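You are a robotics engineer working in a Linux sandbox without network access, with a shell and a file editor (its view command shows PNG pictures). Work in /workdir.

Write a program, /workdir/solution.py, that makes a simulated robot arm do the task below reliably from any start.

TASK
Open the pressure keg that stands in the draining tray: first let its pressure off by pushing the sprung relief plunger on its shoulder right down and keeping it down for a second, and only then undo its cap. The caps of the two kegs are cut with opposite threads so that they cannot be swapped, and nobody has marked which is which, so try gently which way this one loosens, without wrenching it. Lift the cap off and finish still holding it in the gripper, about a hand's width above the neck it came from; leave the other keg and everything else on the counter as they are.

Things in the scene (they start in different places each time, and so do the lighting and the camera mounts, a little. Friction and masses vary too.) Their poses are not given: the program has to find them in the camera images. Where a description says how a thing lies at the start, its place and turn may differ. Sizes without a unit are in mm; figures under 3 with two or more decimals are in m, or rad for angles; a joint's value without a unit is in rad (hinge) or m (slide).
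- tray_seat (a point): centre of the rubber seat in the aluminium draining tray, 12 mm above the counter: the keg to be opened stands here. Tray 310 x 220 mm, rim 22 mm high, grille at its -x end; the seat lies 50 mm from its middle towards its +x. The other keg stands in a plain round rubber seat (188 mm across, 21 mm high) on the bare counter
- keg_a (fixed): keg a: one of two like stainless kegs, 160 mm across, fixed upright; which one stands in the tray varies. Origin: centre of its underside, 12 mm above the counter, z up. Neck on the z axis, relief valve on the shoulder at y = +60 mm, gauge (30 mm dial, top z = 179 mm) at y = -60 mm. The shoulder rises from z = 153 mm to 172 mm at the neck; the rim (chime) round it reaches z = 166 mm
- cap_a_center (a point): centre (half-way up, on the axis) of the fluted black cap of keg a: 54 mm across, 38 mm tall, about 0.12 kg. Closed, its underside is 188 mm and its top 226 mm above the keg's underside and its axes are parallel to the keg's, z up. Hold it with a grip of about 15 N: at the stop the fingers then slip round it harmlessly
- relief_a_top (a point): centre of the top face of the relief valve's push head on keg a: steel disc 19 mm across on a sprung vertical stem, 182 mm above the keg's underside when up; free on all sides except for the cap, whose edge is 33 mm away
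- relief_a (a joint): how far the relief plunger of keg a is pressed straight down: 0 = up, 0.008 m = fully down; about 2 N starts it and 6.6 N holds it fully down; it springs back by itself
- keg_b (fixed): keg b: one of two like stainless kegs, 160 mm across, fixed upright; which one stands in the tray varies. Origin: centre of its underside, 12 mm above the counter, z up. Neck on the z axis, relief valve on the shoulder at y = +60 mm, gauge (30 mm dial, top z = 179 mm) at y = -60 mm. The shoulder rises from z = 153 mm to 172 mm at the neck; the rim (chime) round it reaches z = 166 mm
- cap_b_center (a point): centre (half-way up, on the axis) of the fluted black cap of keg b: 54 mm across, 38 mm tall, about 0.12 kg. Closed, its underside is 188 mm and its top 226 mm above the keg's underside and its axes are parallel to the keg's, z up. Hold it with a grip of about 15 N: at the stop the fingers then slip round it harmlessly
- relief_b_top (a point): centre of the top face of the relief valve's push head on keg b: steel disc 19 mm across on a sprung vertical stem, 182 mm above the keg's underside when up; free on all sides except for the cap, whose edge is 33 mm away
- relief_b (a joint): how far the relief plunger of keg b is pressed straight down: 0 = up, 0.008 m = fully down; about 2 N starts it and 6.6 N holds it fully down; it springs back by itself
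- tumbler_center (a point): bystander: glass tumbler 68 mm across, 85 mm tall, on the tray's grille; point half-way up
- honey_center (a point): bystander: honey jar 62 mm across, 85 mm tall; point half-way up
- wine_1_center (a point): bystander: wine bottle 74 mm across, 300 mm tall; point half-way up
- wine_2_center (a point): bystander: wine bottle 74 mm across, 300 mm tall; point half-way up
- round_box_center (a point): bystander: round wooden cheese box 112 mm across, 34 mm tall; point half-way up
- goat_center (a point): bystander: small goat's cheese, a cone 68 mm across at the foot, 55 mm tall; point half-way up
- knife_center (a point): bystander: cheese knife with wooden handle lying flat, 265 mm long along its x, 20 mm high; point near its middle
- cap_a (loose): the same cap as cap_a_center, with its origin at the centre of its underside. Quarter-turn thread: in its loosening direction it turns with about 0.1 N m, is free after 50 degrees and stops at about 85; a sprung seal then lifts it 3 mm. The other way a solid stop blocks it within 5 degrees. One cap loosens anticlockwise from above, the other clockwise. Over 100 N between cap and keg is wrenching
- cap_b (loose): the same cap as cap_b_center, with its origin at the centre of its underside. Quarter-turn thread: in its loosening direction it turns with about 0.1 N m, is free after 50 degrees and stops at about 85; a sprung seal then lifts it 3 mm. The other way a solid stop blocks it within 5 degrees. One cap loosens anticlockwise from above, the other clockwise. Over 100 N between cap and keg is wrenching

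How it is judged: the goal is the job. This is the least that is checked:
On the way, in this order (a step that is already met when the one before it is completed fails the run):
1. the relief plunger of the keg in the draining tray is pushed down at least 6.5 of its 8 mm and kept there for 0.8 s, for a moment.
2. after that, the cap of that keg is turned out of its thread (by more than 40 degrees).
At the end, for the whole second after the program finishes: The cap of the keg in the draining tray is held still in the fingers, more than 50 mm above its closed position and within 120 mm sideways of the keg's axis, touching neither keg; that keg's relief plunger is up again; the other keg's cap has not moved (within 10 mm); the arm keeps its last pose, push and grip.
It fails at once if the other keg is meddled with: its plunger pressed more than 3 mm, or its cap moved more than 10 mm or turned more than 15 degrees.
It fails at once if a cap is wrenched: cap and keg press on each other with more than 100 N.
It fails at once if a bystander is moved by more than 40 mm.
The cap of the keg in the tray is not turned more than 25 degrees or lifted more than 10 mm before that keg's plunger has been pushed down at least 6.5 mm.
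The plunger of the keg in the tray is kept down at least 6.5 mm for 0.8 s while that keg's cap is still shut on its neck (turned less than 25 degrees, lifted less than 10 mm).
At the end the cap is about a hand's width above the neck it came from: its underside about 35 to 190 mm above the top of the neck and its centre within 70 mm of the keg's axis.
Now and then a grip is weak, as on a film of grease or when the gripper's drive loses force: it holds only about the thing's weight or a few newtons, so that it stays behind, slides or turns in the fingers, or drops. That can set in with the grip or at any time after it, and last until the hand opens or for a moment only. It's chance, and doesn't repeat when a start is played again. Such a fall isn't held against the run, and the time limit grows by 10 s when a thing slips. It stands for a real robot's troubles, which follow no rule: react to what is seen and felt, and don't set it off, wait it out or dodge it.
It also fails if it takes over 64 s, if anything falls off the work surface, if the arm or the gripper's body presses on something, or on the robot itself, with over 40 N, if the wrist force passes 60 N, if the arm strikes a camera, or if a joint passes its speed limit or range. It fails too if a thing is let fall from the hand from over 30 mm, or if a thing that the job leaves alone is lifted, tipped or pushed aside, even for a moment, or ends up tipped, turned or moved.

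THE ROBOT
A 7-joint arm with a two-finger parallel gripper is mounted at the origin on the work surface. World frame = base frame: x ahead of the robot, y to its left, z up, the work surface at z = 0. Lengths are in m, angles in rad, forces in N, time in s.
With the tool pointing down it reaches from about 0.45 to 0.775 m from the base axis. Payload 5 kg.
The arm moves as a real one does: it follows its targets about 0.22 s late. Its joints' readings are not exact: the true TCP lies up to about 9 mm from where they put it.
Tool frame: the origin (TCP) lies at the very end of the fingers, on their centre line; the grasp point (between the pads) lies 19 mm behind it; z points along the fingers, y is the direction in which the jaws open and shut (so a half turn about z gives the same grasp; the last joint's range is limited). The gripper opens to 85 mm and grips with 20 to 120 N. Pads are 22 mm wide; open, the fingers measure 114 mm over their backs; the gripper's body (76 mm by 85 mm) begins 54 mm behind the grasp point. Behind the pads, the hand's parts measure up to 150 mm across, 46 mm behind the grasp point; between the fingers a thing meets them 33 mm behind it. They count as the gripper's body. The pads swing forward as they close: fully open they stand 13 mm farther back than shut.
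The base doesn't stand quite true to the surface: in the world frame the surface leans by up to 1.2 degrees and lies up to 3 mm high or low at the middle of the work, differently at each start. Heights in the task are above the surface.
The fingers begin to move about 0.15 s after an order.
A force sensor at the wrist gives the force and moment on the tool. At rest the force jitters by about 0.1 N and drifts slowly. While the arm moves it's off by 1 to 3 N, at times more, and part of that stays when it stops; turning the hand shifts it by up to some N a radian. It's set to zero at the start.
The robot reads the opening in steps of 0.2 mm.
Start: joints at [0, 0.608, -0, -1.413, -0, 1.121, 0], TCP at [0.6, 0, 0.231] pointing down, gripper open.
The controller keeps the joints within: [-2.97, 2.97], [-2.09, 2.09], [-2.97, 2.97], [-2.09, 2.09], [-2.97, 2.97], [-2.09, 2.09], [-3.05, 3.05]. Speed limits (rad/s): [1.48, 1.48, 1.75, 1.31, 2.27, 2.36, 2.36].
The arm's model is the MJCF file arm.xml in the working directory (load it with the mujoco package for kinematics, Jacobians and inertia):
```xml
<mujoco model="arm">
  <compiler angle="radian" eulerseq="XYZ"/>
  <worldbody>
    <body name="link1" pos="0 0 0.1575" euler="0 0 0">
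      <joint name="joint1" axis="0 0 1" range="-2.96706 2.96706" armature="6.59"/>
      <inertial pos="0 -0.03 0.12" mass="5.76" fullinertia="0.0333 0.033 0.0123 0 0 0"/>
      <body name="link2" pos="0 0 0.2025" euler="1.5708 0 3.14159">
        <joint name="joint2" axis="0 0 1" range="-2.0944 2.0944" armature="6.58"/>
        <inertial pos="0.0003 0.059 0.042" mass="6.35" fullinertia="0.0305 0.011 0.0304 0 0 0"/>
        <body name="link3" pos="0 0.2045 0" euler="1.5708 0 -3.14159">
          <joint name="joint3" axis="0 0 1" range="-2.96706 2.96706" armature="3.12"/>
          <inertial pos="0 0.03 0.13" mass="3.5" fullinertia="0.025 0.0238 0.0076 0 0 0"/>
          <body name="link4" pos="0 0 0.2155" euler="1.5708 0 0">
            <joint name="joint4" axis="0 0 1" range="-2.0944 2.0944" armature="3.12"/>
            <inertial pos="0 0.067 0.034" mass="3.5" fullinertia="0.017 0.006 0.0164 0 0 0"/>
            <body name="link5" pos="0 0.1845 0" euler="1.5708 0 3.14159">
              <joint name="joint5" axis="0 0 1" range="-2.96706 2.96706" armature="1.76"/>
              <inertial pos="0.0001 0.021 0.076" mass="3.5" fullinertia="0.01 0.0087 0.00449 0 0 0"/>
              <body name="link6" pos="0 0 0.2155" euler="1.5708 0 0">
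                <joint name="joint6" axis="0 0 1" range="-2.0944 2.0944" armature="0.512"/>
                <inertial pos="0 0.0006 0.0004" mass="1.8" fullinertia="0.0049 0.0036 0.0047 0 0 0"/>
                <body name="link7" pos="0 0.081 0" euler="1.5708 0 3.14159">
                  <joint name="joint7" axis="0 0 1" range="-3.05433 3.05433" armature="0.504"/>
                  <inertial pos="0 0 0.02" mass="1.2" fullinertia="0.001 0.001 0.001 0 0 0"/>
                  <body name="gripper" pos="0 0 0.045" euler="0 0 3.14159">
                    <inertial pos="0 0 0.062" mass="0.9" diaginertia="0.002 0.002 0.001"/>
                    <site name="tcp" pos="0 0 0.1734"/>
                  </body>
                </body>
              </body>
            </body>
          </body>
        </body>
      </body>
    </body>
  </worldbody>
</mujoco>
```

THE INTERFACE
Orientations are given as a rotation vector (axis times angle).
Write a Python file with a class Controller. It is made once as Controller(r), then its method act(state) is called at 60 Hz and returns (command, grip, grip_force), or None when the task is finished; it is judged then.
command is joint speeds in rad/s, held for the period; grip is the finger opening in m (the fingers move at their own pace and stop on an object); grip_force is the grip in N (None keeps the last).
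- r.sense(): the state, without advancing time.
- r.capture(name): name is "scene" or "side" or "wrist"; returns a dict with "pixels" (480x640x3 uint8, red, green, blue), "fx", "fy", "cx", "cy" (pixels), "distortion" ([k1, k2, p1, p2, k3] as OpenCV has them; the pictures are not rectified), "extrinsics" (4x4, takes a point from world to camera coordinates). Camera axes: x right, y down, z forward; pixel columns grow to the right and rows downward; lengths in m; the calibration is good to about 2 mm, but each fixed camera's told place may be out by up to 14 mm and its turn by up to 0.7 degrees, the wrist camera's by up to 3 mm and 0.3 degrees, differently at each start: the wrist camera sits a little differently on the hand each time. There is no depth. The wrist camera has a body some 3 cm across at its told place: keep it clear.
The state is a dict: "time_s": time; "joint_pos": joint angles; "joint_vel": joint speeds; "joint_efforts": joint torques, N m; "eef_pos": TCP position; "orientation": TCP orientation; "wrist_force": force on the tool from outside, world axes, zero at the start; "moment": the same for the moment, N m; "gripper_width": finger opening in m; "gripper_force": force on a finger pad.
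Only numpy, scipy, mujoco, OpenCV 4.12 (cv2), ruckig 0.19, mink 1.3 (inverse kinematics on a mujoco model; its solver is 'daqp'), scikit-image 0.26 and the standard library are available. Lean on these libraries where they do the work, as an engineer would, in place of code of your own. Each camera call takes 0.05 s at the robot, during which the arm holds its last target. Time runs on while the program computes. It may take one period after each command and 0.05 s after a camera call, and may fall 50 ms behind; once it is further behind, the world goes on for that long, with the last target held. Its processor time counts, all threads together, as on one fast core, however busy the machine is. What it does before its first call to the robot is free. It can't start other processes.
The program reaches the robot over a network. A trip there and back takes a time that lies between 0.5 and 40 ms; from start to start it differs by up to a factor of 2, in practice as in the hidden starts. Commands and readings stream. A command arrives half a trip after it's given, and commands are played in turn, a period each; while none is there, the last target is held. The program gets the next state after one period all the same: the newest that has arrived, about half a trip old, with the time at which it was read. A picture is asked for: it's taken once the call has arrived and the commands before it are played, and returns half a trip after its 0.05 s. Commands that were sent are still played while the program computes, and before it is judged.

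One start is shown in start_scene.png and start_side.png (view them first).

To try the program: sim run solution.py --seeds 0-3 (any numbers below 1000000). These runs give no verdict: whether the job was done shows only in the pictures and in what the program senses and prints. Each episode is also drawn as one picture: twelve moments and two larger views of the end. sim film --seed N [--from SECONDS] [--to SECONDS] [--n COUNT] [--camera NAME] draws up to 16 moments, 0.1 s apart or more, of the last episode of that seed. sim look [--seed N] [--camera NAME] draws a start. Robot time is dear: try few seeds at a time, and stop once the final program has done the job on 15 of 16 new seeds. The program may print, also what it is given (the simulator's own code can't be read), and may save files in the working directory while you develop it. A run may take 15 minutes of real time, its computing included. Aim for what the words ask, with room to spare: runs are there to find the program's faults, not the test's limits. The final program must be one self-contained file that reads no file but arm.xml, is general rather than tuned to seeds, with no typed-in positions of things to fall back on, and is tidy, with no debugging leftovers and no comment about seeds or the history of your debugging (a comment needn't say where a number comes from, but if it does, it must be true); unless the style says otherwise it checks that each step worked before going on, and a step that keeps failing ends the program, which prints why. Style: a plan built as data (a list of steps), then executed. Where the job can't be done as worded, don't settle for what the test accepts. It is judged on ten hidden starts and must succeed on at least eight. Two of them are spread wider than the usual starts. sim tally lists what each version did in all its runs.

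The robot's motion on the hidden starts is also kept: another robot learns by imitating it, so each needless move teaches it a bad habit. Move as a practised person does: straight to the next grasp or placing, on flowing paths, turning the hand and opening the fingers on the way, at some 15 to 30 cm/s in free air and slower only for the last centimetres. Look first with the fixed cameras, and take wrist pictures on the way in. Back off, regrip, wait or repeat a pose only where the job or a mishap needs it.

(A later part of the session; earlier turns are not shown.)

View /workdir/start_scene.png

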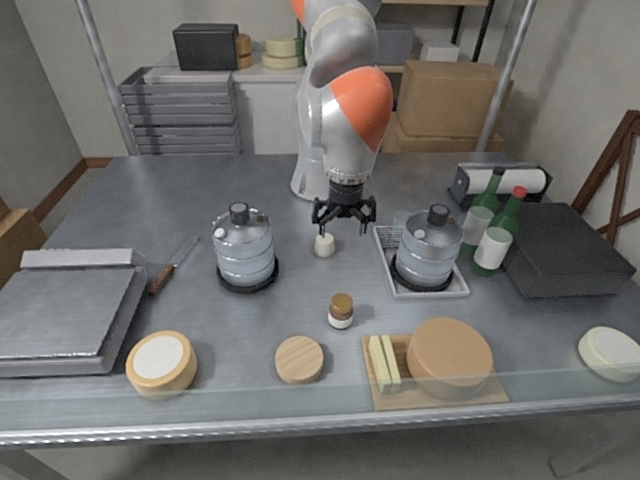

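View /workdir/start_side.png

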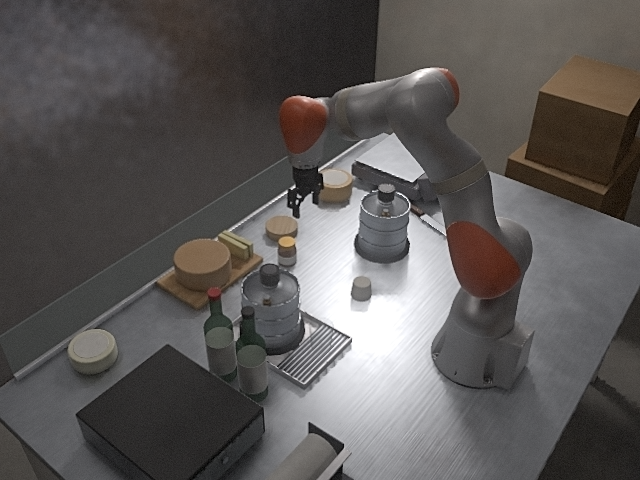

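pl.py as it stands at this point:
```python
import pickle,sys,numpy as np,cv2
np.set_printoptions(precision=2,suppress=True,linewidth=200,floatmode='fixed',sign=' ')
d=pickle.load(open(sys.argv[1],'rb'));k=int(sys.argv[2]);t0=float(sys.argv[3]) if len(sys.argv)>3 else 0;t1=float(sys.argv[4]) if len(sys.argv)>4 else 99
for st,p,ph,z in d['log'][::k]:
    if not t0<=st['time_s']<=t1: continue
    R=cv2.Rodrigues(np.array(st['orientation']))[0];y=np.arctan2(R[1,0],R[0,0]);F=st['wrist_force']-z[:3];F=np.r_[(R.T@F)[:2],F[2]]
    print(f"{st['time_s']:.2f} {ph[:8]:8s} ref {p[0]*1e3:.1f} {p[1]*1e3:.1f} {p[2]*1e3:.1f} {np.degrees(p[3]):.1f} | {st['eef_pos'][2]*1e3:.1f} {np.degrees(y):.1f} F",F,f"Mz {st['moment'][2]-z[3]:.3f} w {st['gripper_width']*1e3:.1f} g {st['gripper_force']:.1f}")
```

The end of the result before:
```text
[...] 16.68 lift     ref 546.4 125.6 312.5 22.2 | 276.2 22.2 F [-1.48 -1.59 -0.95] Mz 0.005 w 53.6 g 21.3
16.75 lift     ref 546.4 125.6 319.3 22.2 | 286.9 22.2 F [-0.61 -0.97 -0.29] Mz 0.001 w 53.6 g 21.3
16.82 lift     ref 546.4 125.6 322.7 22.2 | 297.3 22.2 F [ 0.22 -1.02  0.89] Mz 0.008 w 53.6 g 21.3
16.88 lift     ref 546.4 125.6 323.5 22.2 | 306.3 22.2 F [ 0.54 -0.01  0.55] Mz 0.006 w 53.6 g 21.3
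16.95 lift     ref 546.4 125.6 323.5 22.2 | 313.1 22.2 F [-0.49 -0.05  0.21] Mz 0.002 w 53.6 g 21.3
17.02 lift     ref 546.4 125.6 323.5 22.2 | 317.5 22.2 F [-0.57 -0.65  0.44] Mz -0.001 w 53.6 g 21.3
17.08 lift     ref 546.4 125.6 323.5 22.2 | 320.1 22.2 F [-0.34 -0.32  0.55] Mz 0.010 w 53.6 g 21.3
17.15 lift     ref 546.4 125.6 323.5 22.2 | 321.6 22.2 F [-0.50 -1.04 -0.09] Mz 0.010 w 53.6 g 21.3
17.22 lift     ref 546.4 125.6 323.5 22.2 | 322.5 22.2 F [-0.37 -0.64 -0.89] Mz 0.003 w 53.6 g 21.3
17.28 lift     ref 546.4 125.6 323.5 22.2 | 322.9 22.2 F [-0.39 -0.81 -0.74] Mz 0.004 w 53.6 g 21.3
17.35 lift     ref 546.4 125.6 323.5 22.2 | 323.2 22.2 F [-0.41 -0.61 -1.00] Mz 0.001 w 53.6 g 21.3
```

View /workdir/pics/film_24_0.png

```bash
cd /workdir; python pl.py data/e_90822065.pkl 4 8.3 15.5 | cut -c1-140; python - <<'E'
import pickle,numpy as np,cv2
H=[pickle.load(open(f'data/e_{i}.pkl','rb')) for i in (91567599,90822065)]
cv2.imwrite('pics/a.png',np.vstack([np.hstack([cv2.resize(s['pixels'][...,::-1],None,fx=.75,fy=.75) for s in h['shots'][1:]]) for h in H]))
E
```

View /workdir/pics/a.png

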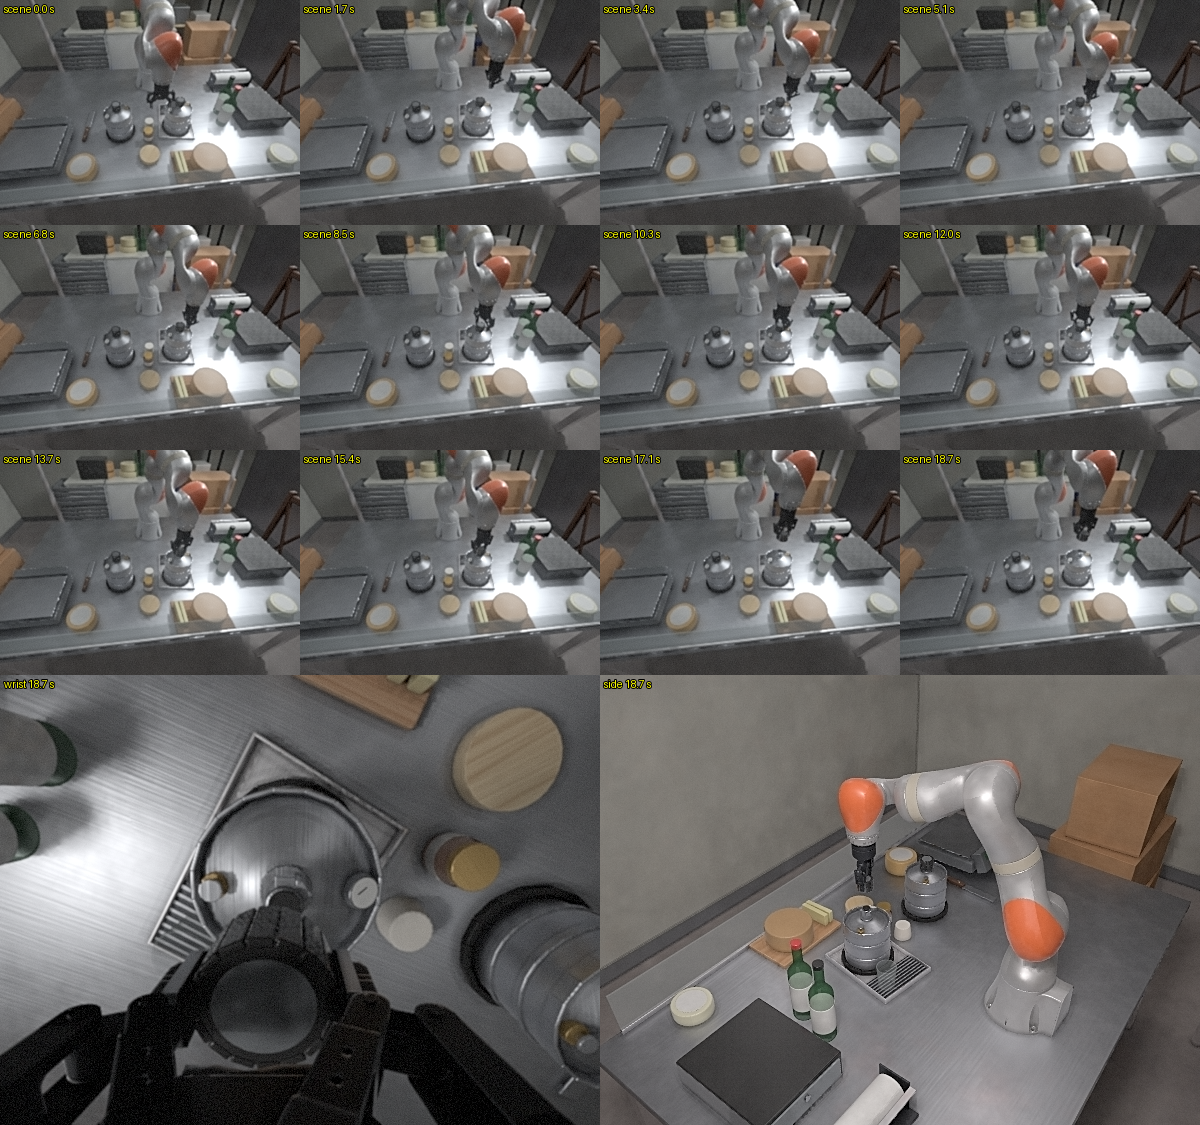

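```text
8.33 in       ref 502.8 -351.9 207.4 -109.5 | 207.4 -111.5 F [ 1.47  0.80  0.75] Mz 0.001 w 84.9 g 0.0
8.40 in       ref 502.8 -351.9 207.4 -109.5 | 207.4 -110.7 F [ 0.65 -0.44  1.13] Mz 0.003 w 84.9 g 0.0
8.47 in       ref 502.8 -351.9 207.4 -109.5 | 207.4 -110.1 F [ 0.32 -0.10  0.16] Mz -0.011 w 84.9 g 0.0
8.53 in       ref 502.8 -351.9 207.4 -109.5 | 207.4 -109.9 F [ 0.18  0.38  0.60] Mz 0.004 w 84.9 g 0.0
8.60 in       ref 502.8 -351.9 207.4 -109.5 | 207.4 -109.7 F [-0.37  0.44  0.36] Mz 0.009 w 84.9 g 0.0
8.67 in       ref 502.8 -351.9 207.4 -109.5 | 207.4 -109.6 F [-0.15  0.32  0.53] Mz -0.004 w 84.9 g 0.0
8.73 in       ref 502.8 -351.9 207.4 -109.5 | 207.4 -109.5 F [-0.09 -0.14  0.48] Mz -0.006 w 84.9 g 0.0
8.85 grip     ref 502.8 -351.9 207.4 -109.5 | 207.4 -109.5 F [-0.06 -0.08  0.12] Mz 0.004 w 84.9 g 0.0
8.92 grip     ref 502.8 -351.9 207.4 -109.5 | 207.4 -109.5 F [-0.08  0.22  0.12] Mz -0.002 w 84.9 g 0.0
8.98 grip     ref 502.8 -351.9 207.4 -109.5 | 207.4 -109.5 F [-0.12  0.04 -0.01] Mz -0.005 w 83.6 g 0.0
9.05 grip     ref 502.8 -351.9 207.4 -109.5 | 207.4 -109.5 F [-0.07 -0.01  0.11] Mz -0.001 w 75.1 g 0.0
9.12 grip     ref 502.8 -351.9 207.4 -109.5 | 207.4 -109.5 F [-0.06 -0.01  0.13] Mz -0.000 w 65.7 g 0.0
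9.18 grip     ref 502.8 -351.9 207.4 -109.5 | 207.4 -109.5 F [-0.38 15.07 15.96] Mz 0.016 w 56.2 g 8.1
9.25 grip     ref 502.7 -351.8 207.6 -109.5 | 207.7 -109.5 F [-1.56 15.13 16.73] Mz 0.031 w 54.0 g 17.9
9.32 grip     ref 502.6 -351.8 207.7 -109.5 | 207.7 -109.5 F [-1.38 14.64 16.08] Mz 0.029 w 54.0 g 17.9
9.38 grip     ref 502.5 -351.7 207.8 -109.5 | 207.7 -109.5 F [-1.04 13.64 14.38] Mz 0.041 w 53.8 g 18.2
9.45 grip     ref 502.4 -351.7 207.9 -109.5 | 207.8 -109.5 F [-0.88 12.14 12.14] Mz 0.041 w 53.8 g 18.6
9.52 grip     ref 502.4 -351.7 207.9 -109.5 | 207.8 -109.5 F [-0.63 10.55  9.72] Mz 0.035 w 53.8 g 19.1
9.58 grip     ref 502.3 -351.6 208.0 -109.5 | 207.8 -109.5 F [-0.36  9.05  7.37] Mz 0.037 w 53.8 g 19.6
9.65 grip     ref 502.2 -351.6 208.1 -109.5 | 207.9 -109.5 F [-0.04  7.42  5.17] Mz 0.032 w 53.8 g 20.0
9.72 grip     ref 502.2 -351.6 208.1 -109.5 | 207.9 -109.5 F [ 0.12  6.05  3.44] Mz 0.028 w 53.8 g 20.3
9.78 grip     ref 502.2 -351.6 208.1 -109.5 | 207.9 -109.5 F [ 0.31  4.93  1.80] Mz 0.027 w 53.8 g 20.6
9.85 grip     ref 502.1 -351.6 208.1 -109.5 | 207.9 -109.5 F [ 0.43  4.22  0.77] Mz 0.021 w 53.8 g 20.9
9.92 grip     ref 502.1 -351.6 208.1 -109.5 | 207.9 -109.5 F [ 0.65  3.46 -0.30] Mz 0.015 w 53.8 g 21.0
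9.98 grip     ref 502.1 -351.6 208.1 -109.5 | 207.9 -109.5 F [ 0.47  2.82 -0.93] Mz 0.011 w 53.8 g 21.2
10.05 grip     ref 502.1 -351.6 208.1 -109.5 | 207.9 -109.5 F [ 0.53  2.32 -1.28] Mz 0.017 w 53.8 g 21.2
10.12 grip     ref 502.0 -351.6 208.1 -109.5 | 207.9 -109.5 F [ 0.72  1.84 -1.75] Mz 0.004 w 53.8 g 21.3
10.23 turn1    ref 502.0 -351.6 208.1 -109.4 | 208.0 -109.5 F [ 0.73  1.26 -1.78] Mz 0.014 w 53.8 g 21.3
10.30 turn1    ref 502.0 -351.6 208.1 -108.9 | 207.9 -109.5 F [ 0.70  0.99 -1.92] Mz 0.007 w 53.8 g 21.3
10.37 turn1    ref 502.0 -351.6 208.1 -107.9 | 207.9 -109.4 F [ 0.79  0.86 -1.79] Mz -0.041 w 53.8 g 21.3
10.43 turn1    ref 502.0 -351.6 208.0 -107.0 | 207.9 -109.1 F [ 0.56  1.02 -1.08] Mz -0.131 w 53.8 g 21.3
10.50 turn1    ref 502.0 -351.6 208.0 -106.0 | 207.9 -108.6 F [ 0.28  0.86 -1.35] Mz -0.161 w 53.8 g 21.3
10.57 turn1    ref 502.0 -351.6 208.0 -105.0 | 207.9 -107.9 F [ 0.19  1.47 -1.50] Mz -0.118 w 53.8 g 21.4
10.63 turn1    ref 502.0 -351.6 208.0 -104.1 | 207.9 -107.1 F [ 0.55  1.35 -1.33] Mz -0.138 w 53.8 g 21.4
10.70 turn1    ref 502.0 -351.6 208.0 -103.1 | 207.9 -106.3 F [ 0.54  1.86 -0.13] Mz -0.108 w 53.8 g 21.4
10.77 turn1    ref 502.0 -351.6 208.0 -102.2 | 207.9 -105.4 F [ 0.48  2.32 -0.66] Mz -0.177 w 53.8 g 21.4
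10.83 turn1    ref 501.9 -351.6 208.0 -101.2 | 207.9 -104.4 F [ 1.28  2.90 -0.18] Mz -0.299 w 53.8 g 21.4
10.90 turn-1   ref 501.9 -351.6 208.0 -100.3 | 208.0 -103.5 F [-1.73  3.84  5.67] Mz -0.557 w 53.8 g 20.7
10.97 turn-1   ref 501.9 -351.6 208.1 -99.7 | 208.1 -102.6 F [ 2.00  2.39  1.56] Mz -0.772 w 53.8 g 21.2
11.03 turn-1   ref 501.9 -351.5 208.1 -100.2 | 208.1 -101.7 F [-2.54  3.63  4.62] Mz -1.086 w 53.8 g 22.1
11.10 turn-1   ref 501.9 -351.5 208.1 -101.1 | 208.1 -101.0 F [-2.20  2.83  3.31] Mz -1.168 w 53.8 g 22.8
11.17 turn-1   ref 501.9 -351.5 208.1 -102.0 | 208.1 -100.7 F [-2.51  2.37  2.87] Mz -1.174 w 53.8 g 23.0
11.23 turn-1   ref 501.8 -351.5 208.1 -103.0 | 208.1 -100.9 F [-2.31  2.26  2.43] Mz -0.894 w 53.8 g 22.7
11.30 turn-1   ref 501.8 -351.5 208.2 -103.9 | 208.1 -101.3 F [-1.58  2.18  1.59] Mz -0.472 w 53.8 g 22.4
11.37 turn-1   ref 501.8 -351.5 208.2 -104.9 | 208.1 -102.0 F [-0.87  1.34  1.40] Mz -0.135 w 53.8 g 22.1
11.43 turn-1   ref 501.8 -351.5 208.2 -105.8 | 208.1 -102.8 F [ 0.26  1.40  0.04] Mz 0.027 w 53.8 g 22.0
11.50 turn-1   ref 501.8 -351.5 208.2 -106.8 | 208.1 -103.7 F [ 0.06  0.50 -0.40] Mz 0.067 w 53.8 g 21.9
11.57 turn-1   ref 501.8 -351.5 208.2 -107.8 | 208.1 -104.6 F [ 0.04  0.14 -0.78] Mz 0.079 w 53.8 g 21.9
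11.63 turn-1   ref 501.8 -351.5 208.2 -108.7 | 208.1 -105.5 F [ 0.13  0.17 -0.73] Mz 0.073 w 53.8 g 21.9
11.70 turn-1   ref 501.8 -351.5 208.2 -109.7 | 208.1 -106.5 F [-0.00 -0.15 -1.35] Mz 0.061 w 53.8 g 21.9
11.77 turn-1   ref 501.8 -351.5 208.1 -110.6 | 208.1 -107.4 F [-0.32 -0.67 -0.56] Mz 0.063 w 53.8 g 21.9
11.83 turn-1   ref 501.8 -351.5 208.1 -111.6 | 208.1 -108.4 F [-0.21 -0.60 -0.15] Mz 0.070 w 53.8 g 21.9
11.90 turn-1   ref 501.8 -351.5 208.1 -112.5 | 208.1 -109.3 F [-0.62 -0.42 -0.03] Mz 0.073 w 53.8 g 21.9
11.97 turn-1   ref 501.8 -351.5 208.1 -113.5 | 208.1 -110.3 F [ 0.07 -1.34 -0.53] Mz 0.064 w 53.8 g 21.9
12.03 turn-1   ref 501.8 -351.5 208.1 -114.4 | 208.1 -111.2 F [-0.40 -1.22 -0.48] Mz 0.054 w 53.8 g 21.9
12.10 turn-1   ref 501.8 -351.5 208.1 -115.4 | 208.1 -112.2 F [-1.05 -1.11 -1.29] Mz 0.064 w 53.8 g 21.9
12.17 turn-1   ref 501.8 -351.5 208.1 -116.3 | 208.1 -113.1 F [-0.70 -0.47 -0.75] Mz 0.053 w 53.8 g 21.9
12.23 turn-1   ref 501.8 -351.5 208.1 -117.3 | 208.1 -114.1 F [-0.77 -0.16 -0.13] Mz 0.056 w 53.8 g 21.9
12.30 turn-1   ref 501.9 -351.5 208.1 -118.3 | 208.1 -115.0 F [-0.54 -0.84  0.11] Mz 0.050 w 53.8 g 21.9
12.37 turn-1   ref 501.9 -351.5 208.1 -119.2 | 208.1 -116.0 F [-0.02 -0.61 -0.35] Mz 0.052 w 53.8 g 21.9
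12.43 turn-1   ref 501.9 -351.5 208.1 -120.2 | 208.1 -116.9 F [ 0.01 -0.84  0.12] Mz 0.055 w 53.8 g 21.9
12.50 turn-1   ref 501.9 -351.5 208.1 -121.1 | 208.1 -117.9 F [-0.24 -0.18  0.63] Mz 0.047 w 53.8 g 22.0
12.57 turn-1   ref 501.9 -351.5 208.1 -122.1 | 208.1 -118.9 F [-0.45 -0.70  0.38] Mz 0.034 w 53.8 g 22.0
12.63 turn-1   ref 501.9 -351.5 208.1 -123.0 | 208.1 -119.8 F [-0.32 -0.50  0.49] Mz 0.043 w 53.8 g 22.0
12.70 turn-1   ref 501.9 -351.5 208.1 -124.0 | 208.1 -120.8 F [-0.12 -0.41  0.98] Mz 0.041 w 53.8 g 22.0
12.77 turn-1   ref 501.9 -351.5 208.1 -125.1 | 208.1 -121.7 F [ 0.38 -0.44  0.65] Mz 0.039 w 53.8 g 22.0
12.83 turn-1   ref 501.9 -351.5 208.1 -126.9 | 208.1 -122.7 F [-0.45 -0.76  0.16] Mz 0.041 w 53.8 g 22.0
12.90 turn-1   ref 501.9 -351.5 208.1 -129.7 | 208.1 -123.7 F [-1.13 -1.32  0.26] Mz 0.038 w 53.8 g 22.0
12.97 turn-1   ref 501.9 -351.5 208.1 -132.7 | 208.2 -125.2 F [-0.68 -0.58  0.80] Mz 0.039 w 53.8 g 22.0
13.03 turn-1   ref 501.9 -351.5 208.1 -135.8 | 208.2 -127.1 F [ 0.16 -0.12  1.09] Mz 0.037 w 53.8 g 22.0
13.10 turn-1   ref 501.9 -351.5 208.2 -138.8 | 208.2 -129.4 F [-0.12  0.42  0.58] Mz 0.038 w 53.8 g 22.0
13.17 turn-1   ref 501.9 -351.5 208.2 -141.9 | 208.2 -132.1 F [-0.27  0.26  1.27] Mz 0.048 w 53.8 g 22.0
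13.23 turn-1   ref 501.9 -351.5 208.2 -144.9 | 208.2 -134.9 F [-0.69 -1.17  0.45] Mz 0.045 w 53.8 g 22.0
13.30 turn-1   ref 501.9 -351.5 208.2 -148.0 | 208.2 -137.8 F [-0.82 -0.08  0.54] Mz 0.039 w 53.8 g 22.1
13.37 turn-1   ref 501.9 -351.5 208.2 -151.1 | 208.2 -140.8 F [-0.25  0.18  1.00] Mz 0.046 w 53.8 g 22.1
13.43 turn-1   ref 501.9 -351.5 208.2 -154.1 | 208.2 -143.8 F [ 0.60 -0.03  0.88] Mz 0.023 w 53.8 g 22.1
13.50 turn-1   ref 501.9 -351.5 208.2 -157.2 | 208.2 -146.9 F [ 0.35  0.28  2.15] Mz 0.025 w 53.8 g 22.2
13.57 turn-1   ref 501.9 -351.5 208.2 -160.2 | 208.3 -149.9 F [ 0.02 -0.42  4.44] Mz 0.028 w 53.8 g 22.3
13.63 turn-1   ref 501.9 -351.5 208.2 -163.3 | 208.3 -153.0 F [-0.39 -0.52  4.80] Mz 0.021 w 53.8 g 22.4
13.70 turn-1   ref 501.9 -351.5 208.3 -166.3 | 208.4 -156.0 F [-0.12 -0.48  4.21] Mz 0.023 w 53.8 g 22.5
13.77 turn-1   ref 501.9 -351.5 208.3 -169.4 | 208.4 -159.1 F [-1.11 -0.64  5.27] Mz 0.021 w 53.8 g 22.5
13.83 turn-1   ref 501.9 -351.5 208.3 -172.4 | 208.5 -162.1 F [-1.36 -0.81  4.30] Mz 0.020 w 53.8 g 22.5
13.90 turn-1   ref 501.9 -351.5 208.4 -175.5 | 208.5 -165.2 F [-1.19 -0.50  5.29] Mz 0.025 w 53.8 g 22.5
13.97 turn-1   ref 501.9 -351.5 208.4 -178.6 | 208.5 -168.2 F [-0.73  0.49  5.23] Mz 0.013 w 53.8 g 22.5
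14.03 turn-1   ref 502.0 -351.5 208.4 -181.6 | 208.6 -171.3 F [-0.90 -0.41  5.09] Mz 0.022 w 53.8 g 22.5
14.10 turn-1   ref 502.0 -351.5 208.5 -184.0 | 208.6 -174.3 F [-0.95  0.28  5.55] Mz 0.030 w 53.8 g 22.5
14.17 turn-1   ref 502.0 -351.5 208.5 -185.1 | 208.7 -177.3 F [-1.65  0.04  6.91] Mz 0.020 w 53.8 g 22.5
14.23 turn-1   ref 502.0 -351.5 208.5 -185.1 | 208.7 180.0 F [-0.61 -0.18  6.40] Mz 0.016 w 53.8 g 22.5
14.30 turn-1   ref 502.0 -351.5 208.6 -184.5 | 208.7 177.9 F [-1.08  0.20  5.19] Mz 0.024 w 53.8 g 22.5
14.37 turn-1   ref 502.0 -351.5 208.6 -184.3 | 208.7 176.7 F [-0.79  0.17  5.33] Mz 0.032 w 53.8 g 22.5
14.43 turn-1   ref 502.0 -351.5 208.7 -184.9 | 208.8 176.1 F [-0.88  0.46  4.89] Mz 0.015 w 53.8 g 22.5
14.50 turn-1   ref 502.0 -351.5 208.7 -185.8 | 208.8 175.9 F [-0.66  0.67  4.52] Mz 0.025 w 53.8 g 22.5
14.57 turn-1   ref 502.0 -351.5 208.7 -186.8 | 208.8 175.5 F [-0.61  0.46  4.78] Mz 0.025 w 53.8 g 22.5
14.63 turn-1   ref 502.0 -351.5 208.7 -187.7 | 208.9 174.9 F [-1.12  0.40  4.86] Mz 0.024 w 53.8 g 22.5
14.70 turn-1   ref 502.0 -351.5 208.8 -188.7 | 208.9 174.2 F [-1.42  0.31  4.90] Mz 0.017 w 53.8 g 22.5
14.77 turn-1   ref 502.0 -351.5 208.8 -189.6 | 208.9 173.4 F [-1.27  0.48  4.70] Mz 0.029 w 53.8 g 22.5
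14.83 turn-1   ref 502.0 -351.5 208.8 -190.6 | 209.0 172.5 F [-1.11  0.36  5.03] Mz 0.021 w 53.8 g 22.5
14.90 turn-1   ref 502.0 -351.5 208.9 -191.5 | 209.0 171.6 F [-1.20  0.02  4.98] Mz 0.024 w 53.8 g 22.5
14.97 turn-1   ref 502.0 -351.5 208.9 -192.5 | 209.0 170.7 F [-0.93  0.04  5.18] Mz 0.023 w 53.8 g 22.5
15.03 turn-1   ref 502.1 -351.5 209.0 -193.5 | 209.1 169.8 F [-1.28 -0.19  4.96] Mz 0.022 w 53.8 g 22.5
15.10 turn-1   ref 502.1 -351.5 209.0 -194.4 | 209.1 168.8 F [-0.32  0.42  5.13] Mz 0.060 w 53.8 g 22.5
15.17 turn-1   ref 502.1 -351.5 209.0 -195.4 | 209.1 167.9 F [ 0.84  1.78  4.83] Mz 0.084 w 53.8 g 22.5
15.23 turn-1   ref 502.1 -351.4 209.0 -196.3 | 209.1 166.9 F [ 1.70  2.73  4.69] Mz 0.188 w 53.8 g 22.4
15.30 relax    ref 502.1 -351.4 209.1 -197.3 | 209.1 166.0 F [ 1.84  2.98  4.20] Mz 0.424 w 53.8 g 22.3
15.37 relax    ref 502.0 -351.4 209.1 -198.0 | 209.1 165.0 F [ 0.79  1.84  4.27] Mz 0.774 w 53.8 g 22.1
15.43 relax    ref 502.0 -351.4 209.1 -197.7 | 209.2 164.1 F [-0.99  1.25  3.09] Mz 0.972 w 53.8 g 21.5
15.50 relax    ref 502.0 -351.4 209.2 -196.0 | 209.2 163.3 F [ 0.60  1.79  2.78] Mz 1.020 w 53.8 g 21.2
```

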